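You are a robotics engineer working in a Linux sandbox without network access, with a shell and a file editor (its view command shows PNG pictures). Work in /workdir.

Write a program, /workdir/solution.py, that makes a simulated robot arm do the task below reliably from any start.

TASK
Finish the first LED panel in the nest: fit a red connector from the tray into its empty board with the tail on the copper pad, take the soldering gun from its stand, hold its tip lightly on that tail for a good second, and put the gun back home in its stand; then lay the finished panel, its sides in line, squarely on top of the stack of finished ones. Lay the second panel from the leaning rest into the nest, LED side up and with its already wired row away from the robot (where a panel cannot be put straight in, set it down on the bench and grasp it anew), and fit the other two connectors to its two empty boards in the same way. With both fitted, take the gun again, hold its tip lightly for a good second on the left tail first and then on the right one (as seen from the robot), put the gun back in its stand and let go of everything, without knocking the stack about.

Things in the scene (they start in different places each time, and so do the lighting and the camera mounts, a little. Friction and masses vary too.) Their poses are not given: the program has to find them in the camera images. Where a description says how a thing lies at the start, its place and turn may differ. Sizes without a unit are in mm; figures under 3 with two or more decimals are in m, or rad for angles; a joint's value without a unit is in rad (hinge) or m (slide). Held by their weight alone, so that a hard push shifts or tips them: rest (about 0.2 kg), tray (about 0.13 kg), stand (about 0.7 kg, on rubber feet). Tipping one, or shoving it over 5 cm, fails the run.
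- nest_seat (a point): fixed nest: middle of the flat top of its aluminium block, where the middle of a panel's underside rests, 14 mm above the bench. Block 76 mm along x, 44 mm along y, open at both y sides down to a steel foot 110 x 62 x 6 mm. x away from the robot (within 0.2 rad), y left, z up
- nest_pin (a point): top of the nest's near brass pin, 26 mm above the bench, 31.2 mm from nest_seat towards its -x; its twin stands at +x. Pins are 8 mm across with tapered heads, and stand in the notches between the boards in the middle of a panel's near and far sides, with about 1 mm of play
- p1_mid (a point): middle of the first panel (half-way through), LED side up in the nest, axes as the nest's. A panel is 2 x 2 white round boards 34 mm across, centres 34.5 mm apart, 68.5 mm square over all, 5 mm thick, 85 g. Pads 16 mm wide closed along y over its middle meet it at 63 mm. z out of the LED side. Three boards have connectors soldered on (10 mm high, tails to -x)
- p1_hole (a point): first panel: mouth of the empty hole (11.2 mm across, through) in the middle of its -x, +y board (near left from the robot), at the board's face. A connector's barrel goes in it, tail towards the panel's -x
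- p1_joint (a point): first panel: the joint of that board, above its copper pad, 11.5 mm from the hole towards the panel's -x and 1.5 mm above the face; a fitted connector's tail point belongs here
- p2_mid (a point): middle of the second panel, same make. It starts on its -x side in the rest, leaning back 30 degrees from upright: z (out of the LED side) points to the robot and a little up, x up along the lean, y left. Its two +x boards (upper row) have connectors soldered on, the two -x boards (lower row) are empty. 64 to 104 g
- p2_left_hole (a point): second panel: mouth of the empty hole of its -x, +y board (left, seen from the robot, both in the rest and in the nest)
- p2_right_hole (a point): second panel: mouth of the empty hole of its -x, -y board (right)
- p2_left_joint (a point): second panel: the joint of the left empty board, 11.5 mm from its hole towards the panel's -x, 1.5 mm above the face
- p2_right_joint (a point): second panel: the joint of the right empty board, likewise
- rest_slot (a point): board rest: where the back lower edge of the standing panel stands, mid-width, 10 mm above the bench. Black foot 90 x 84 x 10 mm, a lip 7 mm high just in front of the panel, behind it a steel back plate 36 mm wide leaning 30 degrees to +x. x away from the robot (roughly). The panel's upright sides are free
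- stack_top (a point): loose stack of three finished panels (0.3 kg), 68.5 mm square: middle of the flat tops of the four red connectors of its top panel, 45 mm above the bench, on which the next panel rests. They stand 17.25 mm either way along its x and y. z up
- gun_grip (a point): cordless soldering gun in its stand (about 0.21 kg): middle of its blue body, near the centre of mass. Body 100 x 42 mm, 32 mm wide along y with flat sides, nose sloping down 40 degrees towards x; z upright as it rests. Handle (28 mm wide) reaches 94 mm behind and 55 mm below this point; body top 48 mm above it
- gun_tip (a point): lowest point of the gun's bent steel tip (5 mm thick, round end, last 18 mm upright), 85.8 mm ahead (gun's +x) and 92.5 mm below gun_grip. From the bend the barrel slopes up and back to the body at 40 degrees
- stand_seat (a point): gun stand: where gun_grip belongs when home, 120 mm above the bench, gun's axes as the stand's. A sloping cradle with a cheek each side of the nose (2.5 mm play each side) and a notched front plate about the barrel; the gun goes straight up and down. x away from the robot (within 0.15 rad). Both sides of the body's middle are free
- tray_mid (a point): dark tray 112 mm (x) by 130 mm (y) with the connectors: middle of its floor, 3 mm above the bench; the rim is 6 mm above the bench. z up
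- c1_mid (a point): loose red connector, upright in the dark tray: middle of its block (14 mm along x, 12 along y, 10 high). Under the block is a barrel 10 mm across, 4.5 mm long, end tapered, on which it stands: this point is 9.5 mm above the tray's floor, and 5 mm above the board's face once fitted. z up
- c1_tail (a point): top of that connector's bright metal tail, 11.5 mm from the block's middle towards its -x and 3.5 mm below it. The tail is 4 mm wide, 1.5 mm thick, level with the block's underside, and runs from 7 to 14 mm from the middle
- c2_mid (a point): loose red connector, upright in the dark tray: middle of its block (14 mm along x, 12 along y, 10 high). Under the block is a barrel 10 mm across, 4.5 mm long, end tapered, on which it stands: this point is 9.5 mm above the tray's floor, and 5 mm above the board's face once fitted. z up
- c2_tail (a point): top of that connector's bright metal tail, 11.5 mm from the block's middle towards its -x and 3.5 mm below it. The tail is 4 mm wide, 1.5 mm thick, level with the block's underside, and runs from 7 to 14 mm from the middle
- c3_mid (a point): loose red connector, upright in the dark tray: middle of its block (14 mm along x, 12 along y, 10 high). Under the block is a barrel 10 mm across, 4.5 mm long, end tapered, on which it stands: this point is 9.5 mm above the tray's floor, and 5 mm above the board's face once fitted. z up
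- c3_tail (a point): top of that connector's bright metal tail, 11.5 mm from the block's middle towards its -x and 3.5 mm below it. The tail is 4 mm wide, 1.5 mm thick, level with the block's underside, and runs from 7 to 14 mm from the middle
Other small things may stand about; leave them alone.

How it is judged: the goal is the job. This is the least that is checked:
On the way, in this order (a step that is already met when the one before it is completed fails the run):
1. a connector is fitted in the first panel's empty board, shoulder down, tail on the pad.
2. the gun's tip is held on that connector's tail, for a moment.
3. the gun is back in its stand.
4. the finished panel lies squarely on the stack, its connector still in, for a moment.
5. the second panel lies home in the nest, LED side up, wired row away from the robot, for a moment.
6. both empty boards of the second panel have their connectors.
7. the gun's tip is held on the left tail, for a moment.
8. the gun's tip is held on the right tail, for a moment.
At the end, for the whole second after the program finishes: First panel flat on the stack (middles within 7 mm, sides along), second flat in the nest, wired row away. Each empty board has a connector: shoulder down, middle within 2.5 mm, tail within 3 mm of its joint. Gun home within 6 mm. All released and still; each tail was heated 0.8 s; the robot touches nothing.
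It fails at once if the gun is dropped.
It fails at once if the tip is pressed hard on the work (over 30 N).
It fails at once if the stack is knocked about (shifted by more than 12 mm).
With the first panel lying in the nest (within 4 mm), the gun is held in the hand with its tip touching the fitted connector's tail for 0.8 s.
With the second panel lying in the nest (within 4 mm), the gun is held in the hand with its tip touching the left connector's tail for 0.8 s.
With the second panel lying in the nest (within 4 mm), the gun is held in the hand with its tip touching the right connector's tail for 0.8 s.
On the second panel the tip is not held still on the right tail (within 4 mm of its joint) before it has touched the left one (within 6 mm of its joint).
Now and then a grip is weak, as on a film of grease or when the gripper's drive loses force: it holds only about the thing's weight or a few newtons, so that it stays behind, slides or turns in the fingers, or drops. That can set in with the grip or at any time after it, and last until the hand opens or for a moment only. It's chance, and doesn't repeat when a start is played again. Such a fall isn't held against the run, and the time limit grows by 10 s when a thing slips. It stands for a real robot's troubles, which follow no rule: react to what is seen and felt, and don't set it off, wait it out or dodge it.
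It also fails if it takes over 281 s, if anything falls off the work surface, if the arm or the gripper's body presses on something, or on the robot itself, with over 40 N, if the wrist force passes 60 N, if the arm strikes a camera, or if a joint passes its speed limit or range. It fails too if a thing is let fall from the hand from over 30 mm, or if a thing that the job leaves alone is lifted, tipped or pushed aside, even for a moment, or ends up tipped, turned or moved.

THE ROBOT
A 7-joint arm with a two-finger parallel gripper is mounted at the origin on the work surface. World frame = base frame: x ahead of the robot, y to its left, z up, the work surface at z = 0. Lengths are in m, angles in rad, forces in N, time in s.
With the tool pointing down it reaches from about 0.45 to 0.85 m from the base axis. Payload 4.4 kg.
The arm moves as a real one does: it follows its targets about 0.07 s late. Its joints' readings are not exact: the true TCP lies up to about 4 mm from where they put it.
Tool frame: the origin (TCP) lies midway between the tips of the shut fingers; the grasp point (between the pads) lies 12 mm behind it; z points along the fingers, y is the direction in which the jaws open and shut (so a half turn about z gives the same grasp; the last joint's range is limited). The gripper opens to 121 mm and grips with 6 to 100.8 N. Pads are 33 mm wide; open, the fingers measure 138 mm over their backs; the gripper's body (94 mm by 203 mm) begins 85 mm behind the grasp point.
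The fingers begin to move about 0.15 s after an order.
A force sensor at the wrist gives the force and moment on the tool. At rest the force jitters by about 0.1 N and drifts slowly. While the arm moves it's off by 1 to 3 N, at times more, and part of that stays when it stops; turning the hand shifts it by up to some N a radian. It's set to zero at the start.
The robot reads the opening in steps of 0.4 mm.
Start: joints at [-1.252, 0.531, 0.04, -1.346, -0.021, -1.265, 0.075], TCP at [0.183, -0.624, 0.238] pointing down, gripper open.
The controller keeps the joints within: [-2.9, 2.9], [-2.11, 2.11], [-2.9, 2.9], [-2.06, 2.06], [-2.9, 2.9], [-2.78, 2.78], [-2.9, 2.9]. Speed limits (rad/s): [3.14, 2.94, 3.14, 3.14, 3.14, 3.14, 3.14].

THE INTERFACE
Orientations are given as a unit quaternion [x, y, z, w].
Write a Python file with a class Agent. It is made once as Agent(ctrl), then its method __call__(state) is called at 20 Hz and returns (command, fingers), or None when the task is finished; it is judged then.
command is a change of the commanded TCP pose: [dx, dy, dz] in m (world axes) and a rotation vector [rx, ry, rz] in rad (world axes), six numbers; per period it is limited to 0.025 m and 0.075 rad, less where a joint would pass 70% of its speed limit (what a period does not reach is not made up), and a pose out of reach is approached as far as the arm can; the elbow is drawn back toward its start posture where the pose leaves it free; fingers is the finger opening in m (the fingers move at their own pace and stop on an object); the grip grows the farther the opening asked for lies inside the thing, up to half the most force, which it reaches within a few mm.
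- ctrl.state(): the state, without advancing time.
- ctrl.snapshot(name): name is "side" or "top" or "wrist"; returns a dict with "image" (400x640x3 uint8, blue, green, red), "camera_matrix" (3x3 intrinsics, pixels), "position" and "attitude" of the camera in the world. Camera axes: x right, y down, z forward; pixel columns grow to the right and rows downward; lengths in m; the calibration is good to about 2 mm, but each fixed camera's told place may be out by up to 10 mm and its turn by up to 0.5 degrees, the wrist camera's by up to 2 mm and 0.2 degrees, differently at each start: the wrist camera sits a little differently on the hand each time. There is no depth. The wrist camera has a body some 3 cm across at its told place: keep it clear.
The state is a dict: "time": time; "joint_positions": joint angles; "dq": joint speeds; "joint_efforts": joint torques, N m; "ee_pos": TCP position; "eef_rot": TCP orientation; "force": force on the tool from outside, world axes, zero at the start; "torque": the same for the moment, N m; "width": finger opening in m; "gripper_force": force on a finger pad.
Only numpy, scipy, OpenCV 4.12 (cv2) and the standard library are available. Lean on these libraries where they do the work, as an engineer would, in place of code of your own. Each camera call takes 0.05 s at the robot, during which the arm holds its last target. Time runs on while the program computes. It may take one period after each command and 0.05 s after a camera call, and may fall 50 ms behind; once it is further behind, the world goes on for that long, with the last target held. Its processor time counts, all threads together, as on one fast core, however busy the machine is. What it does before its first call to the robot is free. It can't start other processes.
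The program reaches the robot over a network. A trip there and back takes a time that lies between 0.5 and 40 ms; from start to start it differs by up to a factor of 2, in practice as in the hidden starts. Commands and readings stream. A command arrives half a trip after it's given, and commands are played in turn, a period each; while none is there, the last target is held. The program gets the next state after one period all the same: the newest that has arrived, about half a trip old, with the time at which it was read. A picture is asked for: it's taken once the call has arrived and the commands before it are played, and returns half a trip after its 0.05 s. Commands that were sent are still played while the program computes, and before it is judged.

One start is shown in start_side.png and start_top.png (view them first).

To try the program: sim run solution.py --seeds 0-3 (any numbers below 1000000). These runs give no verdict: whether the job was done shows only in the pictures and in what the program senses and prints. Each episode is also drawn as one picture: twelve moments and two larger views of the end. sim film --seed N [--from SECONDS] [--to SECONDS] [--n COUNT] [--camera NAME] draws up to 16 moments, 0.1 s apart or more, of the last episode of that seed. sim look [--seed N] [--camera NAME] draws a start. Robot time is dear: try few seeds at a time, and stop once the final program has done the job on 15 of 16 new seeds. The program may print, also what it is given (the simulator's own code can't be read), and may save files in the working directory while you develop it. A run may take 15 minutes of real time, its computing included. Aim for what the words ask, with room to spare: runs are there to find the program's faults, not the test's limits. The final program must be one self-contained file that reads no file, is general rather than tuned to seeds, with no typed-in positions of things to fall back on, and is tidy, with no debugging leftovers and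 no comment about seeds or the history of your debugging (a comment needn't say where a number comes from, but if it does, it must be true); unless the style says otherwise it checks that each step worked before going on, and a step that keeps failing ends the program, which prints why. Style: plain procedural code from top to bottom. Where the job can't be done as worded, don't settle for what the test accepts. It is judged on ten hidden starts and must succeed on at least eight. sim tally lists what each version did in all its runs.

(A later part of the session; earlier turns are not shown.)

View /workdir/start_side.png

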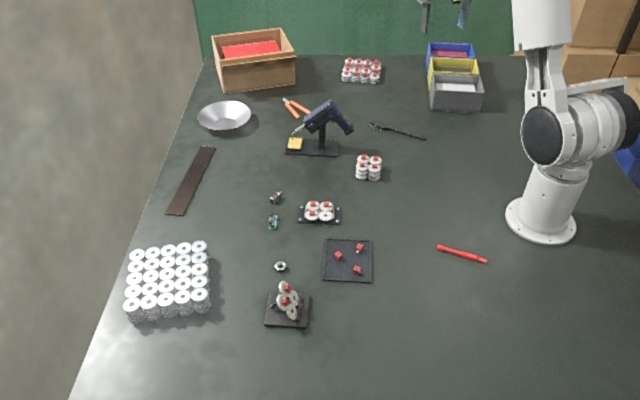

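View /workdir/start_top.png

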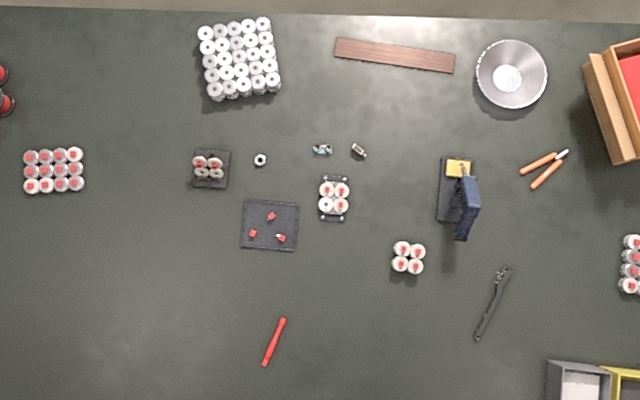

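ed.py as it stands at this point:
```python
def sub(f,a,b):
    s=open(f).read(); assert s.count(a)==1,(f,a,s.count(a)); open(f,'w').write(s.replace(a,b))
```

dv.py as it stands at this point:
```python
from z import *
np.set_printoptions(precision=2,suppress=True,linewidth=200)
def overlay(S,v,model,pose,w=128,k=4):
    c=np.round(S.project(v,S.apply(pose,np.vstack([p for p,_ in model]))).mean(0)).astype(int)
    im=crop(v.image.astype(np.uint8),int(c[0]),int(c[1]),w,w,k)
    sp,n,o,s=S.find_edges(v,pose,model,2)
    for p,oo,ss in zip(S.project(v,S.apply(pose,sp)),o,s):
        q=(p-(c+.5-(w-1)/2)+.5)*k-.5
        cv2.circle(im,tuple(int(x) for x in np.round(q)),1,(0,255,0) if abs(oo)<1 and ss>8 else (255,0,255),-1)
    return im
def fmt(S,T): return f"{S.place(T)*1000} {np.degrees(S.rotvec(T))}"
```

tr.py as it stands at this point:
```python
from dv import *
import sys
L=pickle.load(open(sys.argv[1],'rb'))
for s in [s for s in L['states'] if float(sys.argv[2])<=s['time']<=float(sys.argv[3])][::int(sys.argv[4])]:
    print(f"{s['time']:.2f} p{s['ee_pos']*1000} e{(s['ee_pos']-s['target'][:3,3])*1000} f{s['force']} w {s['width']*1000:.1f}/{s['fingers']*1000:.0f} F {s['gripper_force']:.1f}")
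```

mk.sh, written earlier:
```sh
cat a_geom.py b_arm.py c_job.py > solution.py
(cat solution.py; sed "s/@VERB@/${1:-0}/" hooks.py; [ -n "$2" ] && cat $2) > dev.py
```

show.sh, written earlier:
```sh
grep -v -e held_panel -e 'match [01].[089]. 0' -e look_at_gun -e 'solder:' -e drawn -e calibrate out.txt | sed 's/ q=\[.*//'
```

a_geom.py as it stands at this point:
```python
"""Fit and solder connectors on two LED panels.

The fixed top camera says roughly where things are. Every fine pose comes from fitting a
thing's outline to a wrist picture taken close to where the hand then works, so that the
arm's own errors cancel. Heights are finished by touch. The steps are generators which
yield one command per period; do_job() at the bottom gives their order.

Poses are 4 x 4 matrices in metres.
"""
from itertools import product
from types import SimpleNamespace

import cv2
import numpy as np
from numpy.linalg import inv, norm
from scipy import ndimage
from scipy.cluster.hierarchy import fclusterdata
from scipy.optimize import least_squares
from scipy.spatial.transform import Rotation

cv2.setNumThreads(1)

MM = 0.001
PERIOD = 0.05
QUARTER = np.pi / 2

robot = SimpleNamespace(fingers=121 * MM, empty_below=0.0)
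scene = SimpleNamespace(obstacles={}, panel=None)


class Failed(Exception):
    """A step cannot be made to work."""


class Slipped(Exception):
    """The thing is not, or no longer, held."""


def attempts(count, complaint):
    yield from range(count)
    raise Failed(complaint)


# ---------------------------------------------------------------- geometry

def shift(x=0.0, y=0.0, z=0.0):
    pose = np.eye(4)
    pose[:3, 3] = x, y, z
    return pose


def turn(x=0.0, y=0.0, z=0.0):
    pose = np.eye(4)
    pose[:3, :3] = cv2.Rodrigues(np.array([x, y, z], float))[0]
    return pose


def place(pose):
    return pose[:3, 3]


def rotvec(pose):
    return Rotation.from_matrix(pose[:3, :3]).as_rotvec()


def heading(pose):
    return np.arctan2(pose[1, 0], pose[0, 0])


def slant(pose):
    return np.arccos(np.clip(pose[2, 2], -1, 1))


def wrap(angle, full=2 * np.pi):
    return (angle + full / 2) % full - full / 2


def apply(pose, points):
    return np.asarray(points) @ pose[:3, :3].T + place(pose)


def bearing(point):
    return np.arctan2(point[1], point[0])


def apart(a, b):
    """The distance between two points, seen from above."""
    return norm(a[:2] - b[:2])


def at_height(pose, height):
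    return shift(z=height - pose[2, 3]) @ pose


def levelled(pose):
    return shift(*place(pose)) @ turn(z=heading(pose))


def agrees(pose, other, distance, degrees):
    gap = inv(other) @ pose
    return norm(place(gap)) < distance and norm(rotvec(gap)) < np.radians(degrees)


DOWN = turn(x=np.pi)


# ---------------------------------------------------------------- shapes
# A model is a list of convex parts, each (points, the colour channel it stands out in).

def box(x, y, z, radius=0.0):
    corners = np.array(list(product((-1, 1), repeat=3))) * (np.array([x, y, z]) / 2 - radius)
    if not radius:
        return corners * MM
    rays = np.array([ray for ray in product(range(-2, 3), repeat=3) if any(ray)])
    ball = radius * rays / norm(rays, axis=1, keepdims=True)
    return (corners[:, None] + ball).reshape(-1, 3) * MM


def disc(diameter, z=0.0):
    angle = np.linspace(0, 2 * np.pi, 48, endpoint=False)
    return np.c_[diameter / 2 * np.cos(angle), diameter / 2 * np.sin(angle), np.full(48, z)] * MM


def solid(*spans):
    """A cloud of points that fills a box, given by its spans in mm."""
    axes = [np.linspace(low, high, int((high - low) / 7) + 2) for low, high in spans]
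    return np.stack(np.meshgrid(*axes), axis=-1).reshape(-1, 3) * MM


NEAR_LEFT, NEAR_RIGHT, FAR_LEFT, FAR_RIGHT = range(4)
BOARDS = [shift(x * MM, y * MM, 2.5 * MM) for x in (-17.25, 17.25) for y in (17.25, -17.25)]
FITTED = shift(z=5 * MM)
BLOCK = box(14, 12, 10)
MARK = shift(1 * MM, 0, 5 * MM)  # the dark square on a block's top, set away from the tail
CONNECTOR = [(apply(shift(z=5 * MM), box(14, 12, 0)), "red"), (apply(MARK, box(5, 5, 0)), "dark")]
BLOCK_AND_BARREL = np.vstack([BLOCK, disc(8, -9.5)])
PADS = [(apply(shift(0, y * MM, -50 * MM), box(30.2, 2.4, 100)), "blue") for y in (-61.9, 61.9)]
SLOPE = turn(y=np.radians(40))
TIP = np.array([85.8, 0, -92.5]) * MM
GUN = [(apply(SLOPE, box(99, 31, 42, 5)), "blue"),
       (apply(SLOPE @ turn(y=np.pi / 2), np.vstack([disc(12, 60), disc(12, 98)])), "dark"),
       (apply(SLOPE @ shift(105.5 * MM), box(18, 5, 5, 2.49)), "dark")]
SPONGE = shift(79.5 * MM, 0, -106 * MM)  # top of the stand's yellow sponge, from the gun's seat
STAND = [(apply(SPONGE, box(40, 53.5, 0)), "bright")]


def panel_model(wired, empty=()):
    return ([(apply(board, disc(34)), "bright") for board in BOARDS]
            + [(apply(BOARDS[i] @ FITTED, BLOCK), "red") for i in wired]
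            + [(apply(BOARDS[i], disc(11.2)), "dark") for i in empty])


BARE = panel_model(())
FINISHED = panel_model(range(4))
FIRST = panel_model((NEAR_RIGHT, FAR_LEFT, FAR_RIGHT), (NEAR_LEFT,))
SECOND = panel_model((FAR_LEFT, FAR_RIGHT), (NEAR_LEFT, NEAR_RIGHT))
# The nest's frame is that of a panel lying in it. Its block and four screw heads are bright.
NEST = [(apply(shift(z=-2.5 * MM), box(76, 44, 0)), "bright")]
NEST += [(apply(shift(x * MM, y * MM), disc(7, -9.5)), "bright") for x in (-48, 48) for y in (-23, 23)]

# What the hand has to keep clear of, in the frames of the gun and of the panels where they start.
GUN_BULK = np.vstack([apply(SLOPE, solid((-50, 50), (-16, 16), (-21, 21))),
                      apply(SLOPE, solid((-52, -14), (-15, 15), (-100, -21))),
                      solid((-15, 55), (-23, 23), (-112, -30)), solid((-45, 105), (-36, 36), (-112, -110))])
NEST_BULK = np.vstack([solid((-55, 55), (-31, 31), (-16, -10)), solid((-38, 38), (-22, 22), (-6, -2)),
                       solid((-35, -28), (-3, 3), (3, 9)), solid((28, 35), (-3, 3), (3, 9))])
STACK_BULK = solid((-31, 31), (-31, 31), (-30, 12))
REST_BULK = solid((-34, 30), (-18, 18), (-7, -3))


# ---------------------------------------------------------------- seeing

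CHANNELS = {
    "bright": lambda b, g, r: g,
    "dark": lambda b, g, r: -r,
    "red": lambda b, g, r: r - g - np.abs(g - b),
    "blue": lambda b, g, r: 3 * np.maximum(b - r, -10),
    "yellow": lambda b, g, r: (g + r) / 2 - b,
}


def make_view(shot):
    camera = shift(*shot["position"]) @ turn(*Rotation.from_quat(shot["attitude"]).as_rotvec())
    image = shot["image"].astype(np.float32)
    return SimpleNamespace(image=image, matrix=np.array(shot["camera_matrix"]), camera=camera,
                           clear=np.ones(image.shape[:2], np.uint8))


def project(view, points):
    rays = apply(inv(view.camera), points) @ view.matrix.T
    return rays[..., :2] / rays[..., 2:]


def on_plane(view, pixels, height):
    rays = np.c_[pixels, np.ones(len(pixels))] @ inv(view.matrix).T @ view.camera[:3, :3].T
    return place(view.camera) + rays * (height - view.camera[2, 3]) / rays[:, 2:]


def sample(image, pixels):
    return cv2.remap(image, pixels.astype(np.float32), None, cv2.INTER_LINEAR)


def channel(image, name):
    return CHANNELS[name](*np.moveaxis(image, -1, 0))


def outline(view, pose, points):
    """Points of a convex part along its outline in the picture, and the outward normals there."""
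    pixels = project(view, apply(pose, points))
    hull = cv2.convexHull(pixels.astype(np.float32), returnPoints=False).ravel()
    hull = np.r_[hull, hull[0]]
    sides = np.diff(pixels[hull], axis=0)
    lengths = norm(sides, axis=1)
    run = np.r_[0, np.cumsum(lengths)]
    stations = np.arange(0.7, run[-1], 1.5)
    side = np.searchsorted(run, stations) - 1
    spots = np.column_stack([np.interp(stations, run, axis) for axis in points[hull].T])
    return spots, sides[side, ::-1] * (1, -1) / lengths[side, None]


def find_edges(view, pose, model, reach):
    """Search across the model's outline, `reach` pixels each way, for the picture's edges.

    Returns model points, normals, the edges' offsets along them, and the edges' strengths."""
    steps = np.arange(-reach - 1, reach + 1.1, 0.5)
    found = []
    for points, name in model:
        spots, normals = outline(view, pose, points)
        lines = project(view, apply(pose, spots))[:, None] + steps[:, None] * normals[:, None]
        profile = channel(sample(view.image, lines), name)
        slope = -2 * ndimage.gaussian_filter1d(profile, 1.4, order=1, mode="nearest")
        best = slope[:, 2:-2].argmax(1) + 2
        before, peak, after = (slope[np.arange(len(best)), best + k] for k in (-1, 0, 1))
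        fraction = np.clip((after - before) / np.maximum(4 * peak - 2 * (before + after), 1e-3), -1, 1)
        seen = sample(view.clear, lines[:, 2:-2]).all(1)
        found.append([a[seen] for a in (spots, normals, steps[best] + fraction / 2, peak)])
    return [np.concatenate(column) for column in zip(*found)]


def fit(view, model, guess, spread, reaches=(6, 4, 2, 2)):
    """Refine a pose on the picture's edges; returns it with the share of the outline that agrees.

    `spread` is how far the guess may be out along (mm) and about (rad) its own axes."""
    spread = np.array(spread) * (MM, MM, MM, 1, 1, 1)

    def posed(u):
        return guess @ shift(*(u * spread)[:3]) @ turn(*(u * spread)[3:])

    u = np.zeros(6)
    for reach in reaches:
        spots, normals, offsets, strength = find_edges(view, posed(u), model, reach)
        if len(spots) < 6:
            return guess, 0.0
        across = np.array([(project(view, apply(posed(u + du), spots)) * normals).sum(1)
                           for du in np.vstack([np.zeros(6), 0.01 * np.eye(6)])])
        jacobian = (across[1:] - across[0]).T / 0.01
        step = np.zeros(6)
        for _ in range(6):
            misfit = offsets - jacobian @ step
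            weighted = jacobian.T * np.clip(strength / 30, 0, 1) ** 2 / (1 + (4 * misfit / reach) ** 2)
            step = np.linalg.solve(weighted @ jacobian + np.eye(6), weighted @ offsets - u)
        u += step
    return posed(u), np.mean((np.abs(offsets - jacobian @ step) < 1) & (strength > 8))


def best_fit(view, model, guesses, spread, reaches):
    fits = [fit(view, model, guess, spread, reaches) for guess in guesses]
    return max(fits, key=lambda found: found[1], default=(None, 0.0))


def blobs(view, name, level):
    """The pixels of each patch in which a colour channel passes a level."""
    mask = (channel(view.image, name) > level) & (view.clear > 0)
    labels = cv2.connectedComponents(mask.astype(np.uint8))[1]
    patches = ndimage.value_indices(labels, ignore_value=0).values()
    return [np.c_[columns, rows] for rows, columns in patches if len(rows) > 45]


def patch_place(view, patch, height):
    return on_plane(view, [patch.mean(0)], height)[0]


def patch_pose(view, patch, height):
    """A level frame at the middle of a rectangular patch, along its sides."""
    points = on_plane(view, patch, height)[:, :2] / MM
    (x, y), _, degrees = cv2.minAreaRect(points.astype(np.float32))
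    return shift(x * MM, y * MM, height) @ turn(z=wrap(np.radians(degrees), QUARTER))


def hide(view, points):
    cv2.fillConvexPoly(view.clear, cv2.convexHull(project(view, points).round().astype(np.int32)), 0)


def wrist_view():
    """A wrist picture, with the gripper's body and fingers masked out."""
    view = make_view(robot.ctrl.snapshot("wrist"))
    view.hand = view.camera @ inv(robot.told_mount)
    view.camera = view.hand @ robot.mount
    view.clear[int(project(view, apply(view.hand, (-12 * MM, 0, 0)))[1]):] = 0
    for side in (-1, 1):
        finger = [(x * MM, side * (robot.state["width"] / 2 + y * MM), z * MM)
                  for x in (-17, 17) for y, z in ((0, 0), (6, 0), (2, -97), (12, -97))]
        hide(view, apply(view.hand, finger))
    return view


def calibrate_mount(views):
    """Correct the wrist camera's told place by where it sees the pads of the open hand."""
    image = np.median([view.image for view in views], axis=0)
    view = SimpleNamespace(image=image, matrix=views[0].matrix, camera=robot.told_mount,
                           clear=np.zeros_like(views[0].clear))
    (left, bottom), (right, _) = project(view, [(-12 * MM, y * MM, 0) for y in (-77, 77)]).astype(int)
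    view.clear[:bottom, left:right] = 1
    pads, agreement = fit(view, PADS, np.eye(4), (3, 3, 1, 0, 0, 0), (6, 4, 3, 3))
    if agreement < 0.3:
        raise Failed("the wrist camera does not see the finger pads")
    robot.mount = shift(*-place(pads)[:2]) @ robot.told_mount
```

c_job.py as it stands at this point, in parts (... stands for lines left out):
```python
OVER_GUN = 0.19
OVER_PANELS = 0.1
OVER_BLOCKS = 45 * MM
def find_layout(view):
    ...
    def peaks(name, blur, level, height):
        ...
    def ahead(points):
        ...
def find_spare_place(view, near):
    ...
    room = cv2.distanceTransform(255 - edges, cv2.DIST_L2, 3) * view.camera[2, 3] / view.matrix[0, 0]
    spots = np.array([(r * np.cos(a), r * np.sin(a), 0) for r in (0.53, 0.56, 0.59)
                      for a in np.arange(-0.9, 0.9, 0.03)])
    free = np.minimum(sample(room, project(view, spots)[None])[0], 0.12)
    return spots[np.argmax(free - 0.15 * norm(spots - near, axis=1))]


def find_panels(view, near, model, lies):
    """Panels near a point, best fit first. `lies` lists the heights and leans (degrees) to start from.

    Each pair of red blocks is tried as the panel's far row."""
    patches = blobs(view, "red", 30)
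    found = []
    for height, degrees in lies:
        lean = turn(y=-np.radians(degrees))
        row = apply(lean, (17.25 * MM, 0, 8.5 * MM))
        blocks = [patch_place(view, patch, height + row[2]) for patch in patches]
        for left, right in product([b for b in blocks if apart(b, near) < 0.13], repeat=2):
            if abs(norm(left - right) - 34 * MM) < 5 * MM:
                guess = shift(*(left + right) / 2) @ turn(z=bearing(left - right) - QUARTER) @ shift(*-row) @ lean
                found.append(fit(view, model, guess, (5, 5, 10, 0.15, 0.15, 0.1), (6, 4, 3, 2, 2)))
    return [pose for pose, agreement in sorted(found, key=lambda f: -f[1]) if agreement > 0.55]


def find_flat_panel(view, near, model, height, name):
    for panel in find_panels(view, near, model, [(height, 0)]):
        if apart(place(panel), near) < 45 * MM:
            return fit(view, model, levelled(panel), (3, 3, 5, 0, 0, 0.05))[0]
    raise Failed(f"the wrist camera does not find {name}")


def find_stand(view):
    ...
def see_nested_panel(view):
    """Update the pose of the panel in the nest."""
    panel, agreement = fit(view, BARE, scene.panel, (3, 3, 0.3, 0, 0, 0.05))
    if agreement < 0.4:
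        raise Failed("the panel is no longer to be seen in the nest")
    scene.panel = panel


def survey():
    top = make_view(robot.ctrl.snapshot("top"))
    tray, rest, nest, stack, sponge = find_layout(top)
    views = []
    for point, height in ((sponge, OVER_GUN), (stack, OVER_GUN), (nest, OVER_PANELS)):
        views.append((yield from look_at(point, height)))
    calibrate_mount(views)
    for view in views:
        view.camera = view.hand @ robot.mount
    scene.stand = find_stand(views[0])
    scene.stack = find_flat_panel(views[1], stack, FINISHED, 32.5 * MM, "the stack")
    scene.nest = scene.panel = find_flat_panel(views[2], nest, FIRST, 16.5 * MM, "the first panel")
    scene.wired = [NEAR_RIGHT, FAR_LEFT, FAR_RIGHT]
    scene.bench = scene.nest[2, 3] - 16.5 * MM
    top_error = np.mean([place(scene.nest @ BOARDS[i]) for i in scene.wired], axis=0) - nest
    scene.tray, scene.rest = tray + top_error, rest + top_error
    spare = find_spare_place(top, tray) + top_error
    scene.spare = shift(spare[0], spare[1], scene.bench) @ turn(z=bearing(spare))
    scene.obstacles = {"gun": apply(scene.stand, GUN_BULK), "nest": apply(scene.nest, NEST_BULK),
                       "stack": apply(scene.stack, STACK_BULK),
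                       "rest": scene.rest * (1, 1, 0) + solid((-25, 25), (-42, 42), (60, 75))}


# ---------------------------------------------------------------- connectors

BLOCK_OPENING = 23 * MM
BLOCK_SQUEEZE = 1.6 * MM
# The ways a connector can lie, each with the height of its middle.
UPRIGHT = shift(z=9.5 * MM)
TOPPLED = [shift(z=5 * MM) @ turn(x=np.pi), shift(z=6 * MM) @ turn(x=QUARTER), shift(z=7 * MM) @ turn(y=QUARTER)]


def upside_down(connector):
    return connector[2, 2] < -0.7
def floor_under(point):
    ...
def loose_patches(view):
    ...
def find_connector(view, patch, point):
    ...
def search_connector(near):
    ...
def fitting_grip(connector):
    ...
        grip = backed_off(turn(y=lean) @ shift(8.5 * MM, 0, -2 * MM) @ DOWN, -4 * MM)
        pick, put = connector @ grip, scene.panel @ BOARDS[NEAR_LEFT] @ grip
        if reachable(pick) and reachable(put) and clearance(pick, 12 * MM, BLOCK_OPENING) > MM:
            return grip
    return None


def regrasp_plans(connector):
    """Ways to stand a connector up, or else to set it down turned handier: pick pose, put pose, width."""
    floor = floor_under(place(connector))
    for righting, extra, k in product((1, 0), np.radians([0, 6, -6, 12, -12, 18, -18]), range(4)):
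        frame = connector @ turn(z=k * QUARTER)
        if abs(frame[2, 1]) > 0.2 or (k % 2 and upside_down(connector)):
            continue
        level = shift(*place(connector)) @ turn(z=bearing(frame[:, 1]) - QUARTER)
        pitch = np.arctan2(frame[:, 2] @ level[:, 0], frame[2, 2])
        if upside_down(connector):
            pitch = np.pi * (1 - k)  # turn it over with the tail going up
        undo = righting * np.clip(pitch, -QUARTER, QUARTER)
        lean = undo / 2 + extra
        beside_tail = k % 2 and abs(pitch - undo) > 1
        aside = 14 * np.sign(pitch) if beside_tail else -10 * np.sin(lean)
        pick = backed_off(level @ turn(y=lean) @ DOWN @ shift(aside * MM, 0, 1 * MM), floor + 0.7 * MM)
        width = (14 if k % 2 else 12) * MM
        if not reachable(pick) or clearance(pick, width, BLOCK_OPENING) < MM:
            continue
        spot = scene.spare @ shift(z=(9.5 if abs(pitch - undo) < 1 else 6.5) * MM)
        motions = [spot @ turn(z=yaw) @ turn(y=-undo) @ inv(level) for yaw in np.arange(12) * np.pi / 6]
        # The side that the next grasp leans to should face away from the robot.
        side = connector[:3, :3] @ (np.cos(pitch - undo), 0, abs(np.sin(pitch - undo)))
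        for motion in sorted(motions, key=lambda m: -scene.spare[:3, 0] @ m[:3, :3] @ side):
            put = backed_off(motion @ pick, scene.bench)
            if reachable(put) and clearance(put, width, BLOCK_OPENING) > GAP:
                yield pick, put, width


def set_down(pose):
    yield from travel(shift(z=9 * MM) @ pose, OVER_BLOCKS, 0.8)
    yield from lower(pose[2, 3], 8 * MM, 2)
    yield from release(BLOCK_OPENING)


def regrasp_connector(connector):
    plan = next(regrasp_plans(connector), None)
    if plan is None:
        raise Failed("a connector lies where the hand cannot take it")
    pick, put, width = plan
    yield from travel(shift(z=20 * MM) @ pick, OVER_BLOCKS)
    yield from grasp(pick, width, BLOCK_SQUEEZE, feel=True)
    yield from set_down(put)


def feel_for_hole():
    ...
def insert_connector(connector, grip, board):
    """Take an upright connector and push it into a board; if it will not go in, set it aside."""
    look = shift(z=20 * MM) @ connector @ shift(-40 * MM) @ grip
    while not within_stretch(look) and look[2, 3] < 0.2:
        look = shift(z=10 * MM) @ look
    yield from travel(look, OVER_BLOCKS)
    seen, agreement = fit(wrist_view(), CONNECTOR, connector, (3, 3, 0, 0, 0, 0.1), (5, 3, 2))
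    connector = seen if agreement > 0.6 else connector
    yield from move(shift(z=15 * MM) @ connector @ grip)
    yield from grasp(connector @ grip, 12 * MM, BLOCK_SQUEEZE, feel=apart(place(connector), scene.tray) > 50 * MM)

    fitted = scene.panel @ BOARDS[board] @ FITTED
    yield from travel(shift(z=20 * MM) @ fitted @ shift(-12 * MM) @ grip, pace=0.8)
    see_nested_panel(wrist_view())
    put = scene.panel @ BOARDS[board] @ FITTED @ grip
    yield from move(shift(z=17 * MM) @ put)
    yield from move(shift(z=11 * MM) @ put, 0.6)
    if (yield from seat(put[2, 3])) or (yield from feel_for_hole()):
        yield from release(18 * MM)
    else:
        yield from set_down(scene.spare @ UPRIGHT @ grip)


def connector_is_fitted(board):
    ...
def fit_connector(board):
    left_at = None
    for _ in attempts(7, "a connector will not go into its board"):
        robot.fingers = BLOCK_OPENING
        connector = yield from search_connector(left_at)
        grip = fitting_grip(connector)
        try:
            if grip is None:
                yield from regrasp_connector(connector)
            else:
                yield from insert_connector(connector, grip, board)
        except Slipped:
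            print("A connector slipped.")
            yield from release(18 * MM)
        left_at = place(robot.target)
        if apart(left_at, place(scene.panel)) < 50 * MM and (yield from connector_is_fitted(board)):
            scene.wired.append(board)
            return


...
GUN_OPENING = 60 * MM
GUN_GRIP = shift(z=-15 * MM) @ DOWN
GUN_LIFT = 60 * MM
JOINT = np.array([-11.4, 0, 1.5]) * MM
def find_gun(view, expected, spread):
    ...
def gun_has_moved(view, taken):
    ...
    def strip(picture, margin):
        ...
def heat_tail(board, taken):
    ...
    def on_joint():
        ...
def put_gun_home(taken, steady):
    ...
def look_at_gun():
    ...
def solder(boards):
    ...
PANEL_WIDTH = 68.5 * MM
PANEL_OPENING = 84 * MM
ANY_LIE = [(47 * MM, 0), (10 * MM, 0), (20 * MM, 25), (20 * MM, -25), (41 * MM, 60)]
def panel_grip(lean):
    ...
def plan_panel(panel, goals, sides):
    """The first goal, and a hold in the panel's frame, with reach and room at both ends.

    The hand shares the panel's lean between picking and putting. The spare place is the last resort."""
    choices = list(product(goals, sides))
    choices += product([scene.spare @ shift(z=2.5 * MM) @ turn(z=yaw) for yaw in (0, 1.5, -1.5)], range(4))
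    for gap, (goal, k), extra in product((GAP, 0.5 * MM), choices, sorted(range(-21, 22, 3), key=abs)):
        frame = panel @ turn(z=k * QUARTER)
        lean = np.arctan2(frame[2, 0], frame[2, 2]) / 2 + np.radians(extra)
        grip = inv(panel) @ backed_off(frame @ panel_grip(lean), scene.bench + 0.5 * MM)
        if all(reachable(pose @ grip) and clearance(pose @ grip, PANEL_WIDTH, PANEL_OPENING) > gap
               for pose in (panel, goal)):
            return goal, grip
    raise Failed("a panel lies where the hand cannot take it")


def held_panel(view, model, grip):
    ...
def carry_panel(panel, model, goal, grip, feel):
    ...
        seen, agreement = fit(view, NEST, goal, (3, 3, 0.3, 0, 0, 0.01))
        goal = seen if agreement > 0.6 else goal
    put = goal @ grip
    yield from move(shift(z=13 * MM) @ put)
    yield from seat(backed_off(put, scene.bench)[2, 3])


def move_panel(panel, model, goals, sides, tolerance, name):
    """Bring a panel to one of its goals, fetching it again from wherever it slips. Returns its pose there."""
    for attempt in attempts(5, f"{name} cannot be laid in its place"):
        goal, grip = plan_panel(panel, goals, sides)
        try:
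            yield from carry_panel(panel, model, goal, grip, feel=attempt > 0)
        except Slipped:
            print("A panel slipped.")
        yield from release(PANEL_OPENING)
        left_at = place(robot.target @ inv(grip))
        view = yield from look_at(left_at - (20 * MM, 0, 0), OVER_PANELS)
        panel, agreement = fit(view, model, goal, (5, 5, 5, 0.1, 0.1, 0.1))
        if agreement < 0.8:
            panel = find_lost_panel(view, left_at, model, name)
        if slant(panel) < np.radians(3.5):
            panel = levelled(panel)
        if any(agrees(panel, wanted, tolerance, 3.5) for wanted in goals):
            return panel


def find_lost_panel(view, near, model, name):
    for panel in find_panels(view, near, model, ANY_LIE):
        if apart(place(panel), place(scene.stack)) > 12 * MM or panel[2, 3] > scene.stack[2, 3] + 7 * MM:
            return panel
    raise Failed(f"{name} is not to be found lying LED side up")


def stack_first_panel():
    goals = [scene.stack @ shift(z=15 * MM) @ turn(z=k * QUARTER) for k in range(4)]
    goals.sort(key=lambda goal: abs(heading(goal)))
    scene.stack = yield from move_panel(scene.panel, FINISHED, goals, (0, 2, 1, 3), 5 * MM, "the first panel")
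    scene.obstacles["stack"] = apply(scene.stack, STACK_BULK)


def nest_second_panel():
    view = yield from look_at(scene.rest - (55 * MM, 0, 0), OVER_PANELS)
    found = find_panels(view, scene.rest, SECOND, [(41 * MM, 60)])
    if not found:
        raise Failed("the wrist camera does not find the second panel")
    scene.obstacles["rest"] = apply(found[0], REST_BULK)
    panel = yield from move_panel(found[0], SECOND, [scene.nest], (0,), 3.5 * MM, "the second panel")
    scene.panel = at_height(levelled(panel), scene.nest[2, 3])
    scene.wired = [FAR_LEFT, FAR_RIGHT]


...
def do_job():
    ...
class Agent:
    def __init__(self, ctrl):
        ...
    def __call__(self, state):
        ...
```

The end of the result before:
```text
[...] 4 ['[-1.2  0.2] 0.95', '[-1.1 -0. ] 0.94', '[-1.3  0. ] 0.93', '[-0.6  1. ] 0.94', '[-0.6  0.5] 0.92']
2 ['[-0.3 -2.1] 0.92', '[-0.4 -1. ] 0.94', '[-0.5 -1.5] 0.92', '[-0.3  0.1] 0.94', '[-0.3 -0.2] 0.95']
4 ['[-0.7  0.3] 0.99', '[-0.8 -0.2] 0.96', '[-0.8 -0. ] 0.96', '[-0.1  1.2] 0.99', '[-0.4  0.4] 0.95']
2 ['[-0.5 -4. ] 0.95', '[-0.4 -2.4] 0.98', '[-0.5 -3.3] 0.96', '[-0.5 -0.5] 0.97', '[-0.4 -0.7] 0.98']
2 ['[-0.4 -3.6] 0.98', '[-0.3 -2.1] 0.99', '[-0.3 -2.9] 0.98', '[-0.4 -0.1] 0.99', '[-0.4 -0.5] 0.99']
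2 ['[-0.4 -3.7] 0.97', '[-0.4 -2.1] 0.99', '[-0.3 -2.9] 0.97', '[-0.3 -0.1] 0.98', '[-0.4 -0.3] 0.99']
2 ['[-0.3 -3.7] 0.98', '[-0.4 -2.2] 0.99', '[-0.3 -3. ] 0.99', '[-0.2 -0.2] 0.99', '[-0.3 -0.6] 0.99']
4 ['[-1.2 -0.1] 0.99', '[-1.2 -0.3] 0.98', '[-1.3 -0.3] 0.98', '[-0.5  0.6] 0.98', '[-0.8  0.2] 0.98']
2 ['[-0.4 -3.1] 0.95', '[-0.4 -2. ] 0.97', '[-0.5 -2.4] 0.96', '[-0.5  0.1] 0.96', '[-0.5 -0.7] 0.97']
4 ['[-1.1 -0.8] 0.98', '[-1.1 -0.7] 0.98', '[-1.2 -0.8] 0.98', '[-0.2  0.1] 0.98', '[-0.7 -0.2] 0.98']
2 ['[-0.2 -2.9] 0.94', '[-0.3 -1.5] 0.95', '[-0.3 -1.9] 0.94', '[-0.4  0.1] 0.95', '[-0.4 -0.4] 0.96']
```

```bash
cd /workdir; python3 - <<'E'
from ed import sub
f='c_job.py'; g='a_geom.py'
s=open(g).read(); a=s.index('def panel_model'); b=s.index("# The nest's frame")
s=s[:a]+'''def panel_model(new, empty):
    """The four boards, then their holes or blocks. The `new` boards, which came empty, look a little smaller."""
    return ([(apply(board, disc(33.2 if i in new else 34)), "bright") for i, board in enumerate(BOARDS)]
            + [(apply(board, disc(11.2)), "dark") if i in empty else (apply(board @ FITTED, BLOCK), "red")
               for i, board in enumerate(BOARDS)])


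STACKED = panel_model([], [])
FIRST = panel_model([NEAR_LEFT], [NEAR_LEFT])
FINISHED = panel_model([NEAR_LEFT], [])
SECOND = panel_model([NEAR_LEFT, NEAR_RIGHT], [NEAR_LEFT, NEAR_RIGHT])
'''+s[b:]
open(g,'w').write(s)
sub(f,'fit(view, BARE,','fit(view, scene.boards,')
sub(f,'stack, FINISHED, 32.5','stack, STACKED, 32.5')
sub(f,'    scene.wired = [NEAR_RIGHT, FAR_LEFT, FAR_RIGHT]','    scene.boards, scene.wired = FIRST[:4], [NEAR_RIGHT, FAR_LEFT, FAR_RIGHT]')
sub(f,'    scene.wired = [FAR_LEFT, FAR_RIGHT]','    scene.boards, scene.wired = SECOND[:4], [FAR_LEFT, FAR_RIGHT]')
sub(f,'product((GAP, 0.5 * MM), choices','product((2 * MM, 0.2 * MM), choices')
sub(f,'if slant(panel) < np.radians(3.5)','if slant(panel) < np.radians(4)')
sub(f,'agrees(panel, wanted, tolerance, 3.5)','agrees(panel, wanted, tolerance, 4)')
s=open(f).read(); a=s.index('def regrasp_plans'); b=s.index("def set_down")
s=s[:a]+'''def regrasp_plans(connector):
    """Ways to stand a connector up, or else to set it down turned handier: pick pose, put pose, width."""
    floor = floor_under(place(connector))
    # The jaws close along the y axis of one of these frames: across the block, along it, or from end to end.
    jaws = [(connector @ turn(z=k * QUARTER), (14 if k % 2 else 12) * MM) for k in range(4)]
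    jaws += [(connector @ turn(x=k * QUARTER), 14.5 * MM) for k in (-1, 1)]
    for righting, extra, k in product((True, False), np.radians([0, 6, -6, 12, -12, 18, -18]), range(6)):
        frame, width = jaws[k]
        meets_tail = k in (1, 3)
        if abs(frame[2, 1]) > 0.2 or (meets_tail and upside_down(connector)) or (righting and k > 3):
            continue
        level = shift(*place(connector)) @ turn(z=bearing(frame[:, 1]) - QUARTER)
        pitch = np.arctan2(connector[:, 2] @ level[:, 0], connector[2, 2])
        if upside_down(connector):
            pitch = np.pi * (1 - k)  # turn it over with the tail going up
        undo = righting * np.clip(pitch, -QUARTER, QUARTER)
        lean = undo / 2 + extra
        up = np.cos(slant(connector) - abs(undo))
        aside = 14 * np.sign(pitch) if meets_tail and up < 0.7 else -10 * np.sin(lean)
        pick = backed_off(level @ turn(y=lean) @ DOWN @ shift(aside * MM, 0, 1.5 * MM), floor)
        if not reachable(pick) or clearance(pick, width, BLOCK_OPENING) < MM:
            continue
        spot = scene.spare @ shift(z=(9.5 if up > 0.7 else 6.5) * MM)
        motions = [spot @ turn(z=yaw) @ turn(y=-undo) @ inv(level) for yaw in np.arange(12) * np.pi / 6]
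        # The side that the next grasp leans to should face away from the robot.
        side = connector[:3, :3] @ (up, 0, 1 - abs(up))
        for motion in sorted(motions, key=lambda m: -scene.spare[:3, 0] @ m[:3, :3] @ side):
            put = backed_off(motion @ pick, scene.bench)
            if reachable(put) and clearance(put, width, BLOCK_OPENING) > GAP:
                yield pick, put, width


'''+s[b:]
a=s.index('def find_lost_panel'); b=s.index("def stack_first")
s=s[:a]+s[b:]
s=s.replace('def move_panel(','''def search_panel(view, near, model, name):
    """A panel that is not where it was meant to go, in the given view or in a wider one."""
    for wider in (False, True):
        if wider:
            view = yield from look_at(near - (70 * MM, 0, 0), 0.25)
        for panel in find_panels(view, near, 0.25, model, ANY_LIE):
            if apart(place(panel), place(scene.stack)) > 12 * MM or panel[2, 3] > scene.stack[2, 3] + 7 * MM:
                view = yield from look_at(apply(panel, (0, 0, 60 * MM)), OVER_PANELS)
                return fit(view, model, panel, (5, 5, 8, 0.1, 0.1, 0.1))[0]
    raise Failed(f"{name} is not to be found lying LED side up")


def move_panel(''')
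open(f,'w').write(s)
sub(f,'panel = find_lost_panel(view','panel = yield from search_panel(view')
sub(f,'def find_panels(view, near, model, lies)','def find_panels(view, near, within, model, lies)')
sub(f,'apart(b, near) < 0.13]','apart(b, near) < within]')
sub(f,'find_panels(view, near, model, [(height, 0)])','find_panels(view, near, 70 * MM, model, [(height, 0)])')
sub(f,'find_panels(view, scene.rest, SECOND','find_panels(view, scene.rest, 70 * MM, SECOND')
sub(f,'grasp(pick, width, BLOCK_SQUEEZE, feel=True)','grasp(pick, width, 2.5 * MM, feel=True)')
sub(f,'12 * MM, BLOCK_SQUEEZE, feel=','12 * MM, 1.8 * MM, feel=')
sub(f,'BLOCK_SQUEEZE = 1.6 * MM\n','')
sub(f,'attempts(7, "a connector','attempts(8, "a connector')
E
sh mk.sh; python3 ks.py | sed 's/\[ [^]]*\]//g' | cut -c1-260;  sh mk.sh 1 x_inj.py; sed -i "s/@PLANS@/{.511:{('c',1):(1.5,5,18),('p1',1):(1.8,5,75)}, .497:{('p2',1):(0.6,5,75),('c',1):(3.6,5,18),('g',1):(7.0,3,33.5)}, .521:{('p2',1):(5.6,5,75),('cx',1):-5,('p1',1):(2.3,5,75)}, .435:{('g',1):(2.5,3,33.5),('p1',1):(3.2,5,75),('c',1):(2.7,5,18)}}/" dev.py; sim run dev.py --seeds 0,14,34,10 > out.txt; sh show.sh
```

```text
d/log_5109_1372_301.pkl ['0:0(0)', '1:3(1)', '2:2(0)', '3:2(0)', '0:1(0)', '1:2(4)', '2:1(9)', '3:2(0)', '0:0(0)', '1:3(1)', '2:1(2)', '3:1(2)']
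['p2:0 lean0(0)', 'p1:0 lean6(0)', 'p2:0 lean0(0)', 'p1:0 lean6(0)', 'p2:0 lean0(0)', 'p1:0 lean6(0)', 'p2:0 lean0(0)', 'p1:0 lean6(0)', 'p2:0 lean0(0)', 'p1:0 lean15(0)', 'p2:0 lean0(0)', 'p1:0 lean6(0)']
d/log_4113_1980_1896.pkl ['0:0(0)', '1:3(2)', '2:2(21)', '3:1(1)', '0:0(1)', '1:3(35)', '2:2(21)', '3:2(26)', '0:0(0)', '1:2(0)', '2:2(5)', '3:1(31)']
['p2:0 lean0(0)', 'p1:0 lean0(0)', 'p2:0 lean0(0)', 'p1:0 lean0(0)', 'p2:0 lean0(0)', 'p1:0 lean0(0)', 'p2:0 lean0(0)', 'p1:0 lean0(0)', 'p2:0 lean0(0)', 'p1:0 lean0(0)', 'p2:0 lean0(0)', 'p1:0 lean0(0)']
d/log_4185_1936_2323.pkl ['0:0(0)', '1:3(10)', '2:1(3)', '3:1(0)', '0:1(24)', '1:2(3)', '2:2(21)', '3:1(0)', '0:0(0)', '1:2(3)', '2:1(5)', '3:1(28)']
['p2:0 lean0(0)', 'p1:0 lean6(0)', 'p2:0 lean0(0)', 'p1:0 lean6(0)', 'p2:0 lean0(0)', 'p1:0 lean6(0)', 'p2:0 lean0(0)', 'p1:0 lean6(0)', 'p2:0 lean0(0)', 'p1:0 lean6(0)', 'p2:0 lean0(0)', 'p1:0 lean6(0)']
d/log_5211_1213_1780.pkl ['0:0(0)', '1:2(2)', '2:1(8)', '3:1(2)', '0:0(0)', '1:2(5)', '2:1(3)', '3:noplan0 ', '0:0(3)', '1:noplan0 ', '2:1(6)', '3:2(0)']
['p2:0 lean0(0)', 'p1:0 lean0(0)', 'p2:0 lean0(0)', 'p1:a panel lies where the hand cannot take it', 'p2:0 lean0(0)', 'p1:0 lean15(0)', 'p2:0 lean0(0)', 'p1:0 lean3(0)', 'p2:0 lean0(0)', 'p1:a panel lies where the hand cannot take it', 'p2:0 lean0(0)', 'p1:a p
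d/log_4176_1989_1857.pkl ['0:0(3)', '1:2(2)', '2:2(0)', '3:2(5)', '0:1(0)', '1:3(25)', '2:2(1)', '3:2(5)', '0:0(0)', '1:3(25)', '2:2(0)', '3:2(5)']
['p2:0 lean0(0)', 'p1:0 lean9(0)', 'p2:0 lean0(0)', 'p1:0 lean9(0)', 'p2:0 lean0(0)', 'p1:0 lean18(0)', 'p2:0 lean0(0)', 'p1:0 lean9(0)', 'p2:0 lean0(0)', 'p1:0 lean9(0)', 'p2:0 lean0(0)', 'p1:0 lean9(0)']
seed 0: ran (127.95 s, 0.56 s of it while the program computed)
  peaks (forces smoothed over 0.04 s; joint_speed as a share of its limit): {'wrist_N': 6.66, 'joint_speed': 0.61}
  printed:
    15.2 grasp w=11.3 F=39.6
    16.9 INJECT at [520.26  13.57  41.74]
    A connector slipped.
    19.0 connector_is_fitted:834 q=0.09 d=[1.   2.47 0.  ] [0.   0.   0.48]
    27.1 lower grasp:511 dz=0.6 f=[-0.02 -0.32  1.91]
    27.6 grasp w=12.4 F=38.5
    33.7 lower set_down:777 dz=0.0 f=[-0.99  0.26  5.12]
    43.9 lower grasp:511 dz=0.4 f=[-0.48  0.27  0.25]
    44.4 grasp w=12.4 F=38.9
    53.7 lower set_down:777 dz=-0.6 f=[-0.82  0.32  2.06]
    62.9 lower grasp:511 dz=0.6 f=[-0.53  0.57  0.13]
    63.4 grasp w=12.8 F=50.4
    71.5 lower set_down:777 dz=1.5 f=[-1.01 -0.68  6.12]
    80.8 lower grasp:511 dz=0.1 f=[ 0.3   0.09 -0.11]
    81.3 grasp w=11.3 F=41.3
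    88.0 lower seat:496 dz=-0.3 f=[-0.62  0.07  4.42]
    90.2 connector_is_fitted:834 q=1.00 d=[0.55 0.05 0.  ] [0.   0.   0.08]
    95.5 grasp w=31.8 F=50.2
    103.6 lower heat_tail:899 dz=-1.2 f=[-1.17 -0.02  1.67]
    112.5 lower put_gun_home:921 dz=0.1 f=[0.21 0.97 4.98]
    plan [544.16 -23.05  16.35] [  0.     0.   -10.35] -> [ 418.38 -179.68   48.07] [-13.55  -0.     6.  ] [3.75 4.25]
    116.8 carry_panel:1000 q=0.80 d=[ 1.16 -0.9   0.33] [ 0.    0.   -0.02]
    119.7 grasp w=66.3 F=45.5
    121.7 INJECT at [ 427.21 -167.7    57.7 ]
    A panel slipped.
    124.8 move_panel:1057 q=0.27 d=[-0.39  0.71 -9.29] [ 6.21 -1.98  0.15]
    Stopped: a panel lies where the hand cannot take it.
    d/log_5109_1372_1264.pkl
seed 14: ran (41.98 s, 0.57 s of it while the program computed)
  peaks (forces smoothed over 0.04 s; joint_speed as a share of its limit): {'wrist_N': 6.52, 'joint_speed': 0.45}
  printed:
    17.2 grasp w=11.3 F=42.8
    21.0 INJECT at [563.96 -42.82  32.11]
    A connector slipped.
    23.0 connector_is_fitted:834 q=0.99 d=[ 0.09 -0.62  0.  ] [ 0.    0.   -0.17]
    28.2 grasp w=31.8 F=50.3
    35.4 INJECT at [458.03 -44.14 100.37]
    35.5 lower heat_tail:899 dz=2.3 f=[-0.08 -0.37  2.17]
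    The gun slipped.
    40.2 find_gun:871 q=0.07 d=[ 0.32 -1.   -0.23] [ 0.03  0.66 -0.11]
    Stopped: the gun has fallen off its stand.
    d/log_4946_1316_402.pkl
seed 34: ran (169.23 s, 0.26 s of it while the program computed)
  peaks (forces smoothed over 0.04 s; joint_speed as a share of its limit): {'wrist_N': 11.53, 'joint_speed': 0.42}
  printed:
    INJECT offset
    14.2 grasp w=11.3 F=40.2
    19.0 lower seat:496 dz=4.2 f=[-0.92  0.66  8.62]
    32.0 lower set_down:777 dz=0.2 f=[ 0.17 -0.15  5.62]
    38.9 lower grasp:511 dz=0.1 f=[-0.53  0.14  0.43]
    39.4 grasp w=11.3 F=41.6
    46.0 lower seat:496 dz=-0.5 f=[-0.32 -0.19  3.56]
    48.2 connector_is_fitted:834 q=0.98 d=[0.2 0.4 0. ] [0.   0.   0.13]
    53.6 grasp w=31.8 F=50.4
    62.1 lower heat_tail:899 dz=-1.4 f=[-0.55  0.14  1.67]
    71.2 lower put_gun_home:921 dz=0.1 f=[-0.99  0.76  5.71]
    plan [539.42 -20.8   16.46] [0.   0.   1.88] -> [ 475.63 -128.97   48.16] [26.15  0.    0.  ] [3.55 4.25]
    75.7 carry_panel:1000 q=0.86 d=[ 0.61 -0.88 -0.09] [ 0.    0.   -0.07]
    78.4 grasp w=66.3 F=44.5
    81.0 INJECT at [ 476.19 -129.03   56.44]
    A panel slipped.
    83.8 move_panel:1057 q=0.90 d=[0.18 2.25 0.01] [-0.88  1.14 -1.15]
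    plan [634.73 317.92  41.05] [  3.29 -57.15   5.88] -> [537.83 -22.31  16.23] [ 4.13  0.   28.61] [17.25  4.25]
    90.0 carry_panel:1000 q=0.76 d=[-0.12 -1.85 -0.03] [ 0.   -0.    0.11]
    92.7 grasp w=66.3 F=47.5
    98.5 INJECT at [533.07 -22.79  27.74]
    A panel shifted in the hand.
    A panel slipped.
    101.4 move_panel:1057 q=0.96 d=[1.93 1.03 0.52] [-0.66 -0.53 -1.8 ]
    108.1 grasp w=11.3 F=40.6
    113.7 lower seat:496 dz=-0.2 f=[-0.59  0.57  4.29]
    115.9 connector_is_fitted:834 q=1.00 d=[0.46 0.42 0.  ] [0.   0.   0.12]
    124.9 grasp w=11.3 F=41.2
    132.9 lower seat:496 dz=-0.4 f=[-0.2   0.05  3.5 ]
    135.1 connector_is_fitted:834 q=0.98 d=[-0.57  0.33  0.  ] [0.   0.   0.42]
    140.4 grasp w=31.8 F=50.4
    149.1 lower heat_tail:899 dz=-1.7 f=[-0.27  0.18  2.16]
    157.2 lower heat_tail:899 dz=-1.8 f=[-0.32 -0.06  2.1 ]
    166.2 lower put_gun_home:921 dz=0.1 f=[0.1  0.9  3.95]
    Job done.
    d/log_5211_1213_1677.pkl
seed 10: ran (52.86 s, 0.56 s of it while the program computed)
  peaks (forces smoothed over 0.04 s; joint_speed as a share of its limit): {'wrist_N': 8.66, 'joint_speed': 0.43}
  printed:
    15.9 grasp w=11.3 F=45.3
    18.9 INJECT at [544.47  40.76  39.91]
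    A connector slipped.
    20.9 connector_is_fitted:834 q=0.10 d=[ 2.01 -0.93  0.  ] [ 0.    0.   -1.39]
    26.4 lower grasp:511 dz=-0.1 f=[-0.21 -0.08 -0.37]
    26.9 grasp w=11.3 F=37.7
    A connector slipped.
    28.7 connector_is_fitted:834 q=0.12 d=[ 1.81 -2.19  0.  ] [ 0.    0.   -0.41]
    33.3 lower grasp:511 dz=-0.1 f=[-0.42 -0.03  0.46]
    33.8 grasp w=11.3 F=45.5
    38.2 lower seat:496 dz=-0.3 f=[-1.07  0.59  4.97]
    40.3 connector_is_fitted:834 q=1.00 d=[ 0.36 -0.12  0.  ] [0.   0.   0.22]
    45.5 grasp w=31.8 F=50.3
    48.1 INJECT at [502.18 -92.37 175.33]
    The gun slipped.
    51.1 find_gun:871 q=0.10 d=[0.08 0.23 0.15] [-0.06  0.09 -0.08]
    Stopped: the gun has fallen off its stand.
    d/log_4322_1983_510.pkl
4 run
```

```bash
cd /workdir; python3 - <<'E'
from dv import *
ims=[]
L=pickle.load(open('d/log_5109_1372_1264.pkl','rb'))
for v in L['views']:
    if 21<v.t<78 or v.t>122:
        im=crop(v.image,317,135 if v.t<100 else 115,100 if v.t<100 else 150,100 if v.t<100 else 150,3 if v.t<100 else 2); cv2.putText(im,f'{v.t:.1f}',(3,14),0,.45,(0,255,255),1); ims.append(im)
cv2.imwrite('m.png',grid(ims,5))
E
grep drawn out.txt; python3 tr.py d/log_5211_1213_1677.pkl 20.6 25 3
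```

View /workdir/m.png

```text
seed 0 drawn, picture: /workdir/pics/film_34_0.png
seed 10 drawn, picture: /workdir/pics/film_34_10.png
seed 14 drawn, picture: /workdir/pics/film_34_14.png
seed 34 drawn, picture: /workdir/pics/film_34_34.png
20.61 p[528.32  -6.11  26.09] e[-0.18 -0.08  0.14] f[-0.71  0.48  6.74] w 11.3/10 F 40.3
20.76 p[528.28  -6.06  26.15] e[-0.22 -0.02  0.05] f[-0.23  0.27  5.16] w 11.3/10 F 40.3
20.91 p[528.28  -6.04  26.24] e[0.23 0.02 0.07] f[0.32 0.19 4.07] w 11.3/10 F 40.3
21.06 p[528.22  -6.13  26.26] e[ 0.62 -0.03  0.04] f[0.84 0.18 3.43] w 11.3/10 F 40.3
21.21 p[527.96  -6.14  26.24] e[ 0.8  -0.01 -0.  ] f[ 0.85 -0.04  2.54] w 11.3/10 F 40.2
21.36 p[527.26  -6.21  26.11] e[ 0.56 -0.05 -0.18] f[ 0.8  -0.15  3.64] w 11.3/10 F 40.3
21.51 p[526.01  -6.18  25.99] e[-0.25  0.02 -0.09] f[ 0.42 -0.29  0.21] w 11.3/10 F 40.2
21.66 p[525.08  -6.18  25.73] e[-0.73  0.05  0.25] f[ 0.48  0.08 -0.15] w 11.3/10 F 40.2
21.81 p[525.22  -6.19  25.5 ] e[-0.14  0.07  0.61] f[ 0.31 -0.02 -0.52] w 11.3/10 F 40.2
21.96 p[525.06  -6.29  25.23] e[0.15 0.   0.94] f[ 0.31 -0.14 -0.17] w 11.3/10 F 40.2
22.11 p[524.76  -6.31  24.62] e[0.29 0.01 0.93] f[ 0.6  -0.04 -0.48] w 11.3/10 F 40.2
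22.26 p[524.2   -6.32  23.78] e[0.19 0.03 0.7 ] f[ 0.63  0.02 -0.6 ] w 11.3/10 F 40.2
22.41 p[523.73  -6.36  23.08] e[0.17 0.02 0.6 ] f[ 0.48 -0.35 -0.27] w 11.3/10 F 40.2
22.56 p[523.36  -6.42  22.5 ] e[0.25 0.   0.61] f[ 0.88 -0.47 -0.23] w 11.3/10 F 40.2
22.71 p[522.97  -6.46  21.93] e[ 0.31 -0.01  0.42] f[0.93 0.07 3.77] w 11.3/10 F 40.2
22.86 p[522.93  -6.42  21.84] e[0.11 0.02 0.19] f[0.8  0.42 7.03] w 11.3/10 F 40.3
23.01 p[522.9   -6.47  21.84] e[-0.36 -0.06  0.04] f[1.37 0.37 5.89] w 11.3/10 F 40.3
23.16 p[523.    -6.44  21.92] e[-0.72 -0.06  0.02] f[0.24 0.3  4.75] w 11.3/10 F 40.3
23.31 p[523.26  -6.51  21.93] e[-0.9  -0.17 -0.02] f[ 0.48 -0.2   3.31] w 11.3/10 F 40.3
23.46 p[523.92  -6.44  21.94] e[-0.69 -0.13 -0.03] f[ 0.07 -0.09  2.79] w 11.3/10 F 40.2
23.61 p[524.39  -6.4   21.93] e[-0.67 -0.12 -0.04] f[ 0.39 -0.26  1.92] w 11.3/10 F 40.2
23.76 p[524.86  -6.27  21.95] e[-0.65 -0.02  0.01] f[ 0.47 -0.39  1.39] w 11.3/10 F 40.2
23.91 p[525.39  -6.26  21.96] e[-0.56 -0.04  0.06] f[ 0.44 -0.19  0.99] w 11.3/10 F 40.2
24.06 p[525.86  -6.18  21.97] e[-0.55  0.01  0.12] f[ 0.73 -0.06  0.9 ] w 11.3/10 F 40.2
24.21 p[526.28  -6.17  21.92] e[-0.58 -0.02  0.11] f[0.11 0.21 1.43] w 11.3/10 F 40.2
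24.36 p[526.71  -6.11  21.92] e[-0.6   0.01  0.12] f[ 0.38 -0.03  2.09] w 11.3/10 F 40.2
24.51 p[526.98  -6.13  21.92] e[-0.77 -0.04  0.1 ] f[-0.53  0.33  3.11] w 11.3/10 F 40.2
24.66 p[527.13  -6.12  21.87] e[-1.07 -0.06  0.01] f[-1.71  0.5   3.77] w 11.3/10 F 40.2
24.81 p[527.34  -6.05  21.88] e[-1.31 -0.02 -0.06] f[-3.04  0.59  4.55] w 11.3/10 F 40.2
24.96 p[527.53  -6.    21.89] e[-1.57 -0.01 -0.14] f[-4.12  0.85  4.79] w 11.3/10 F 40.2
```

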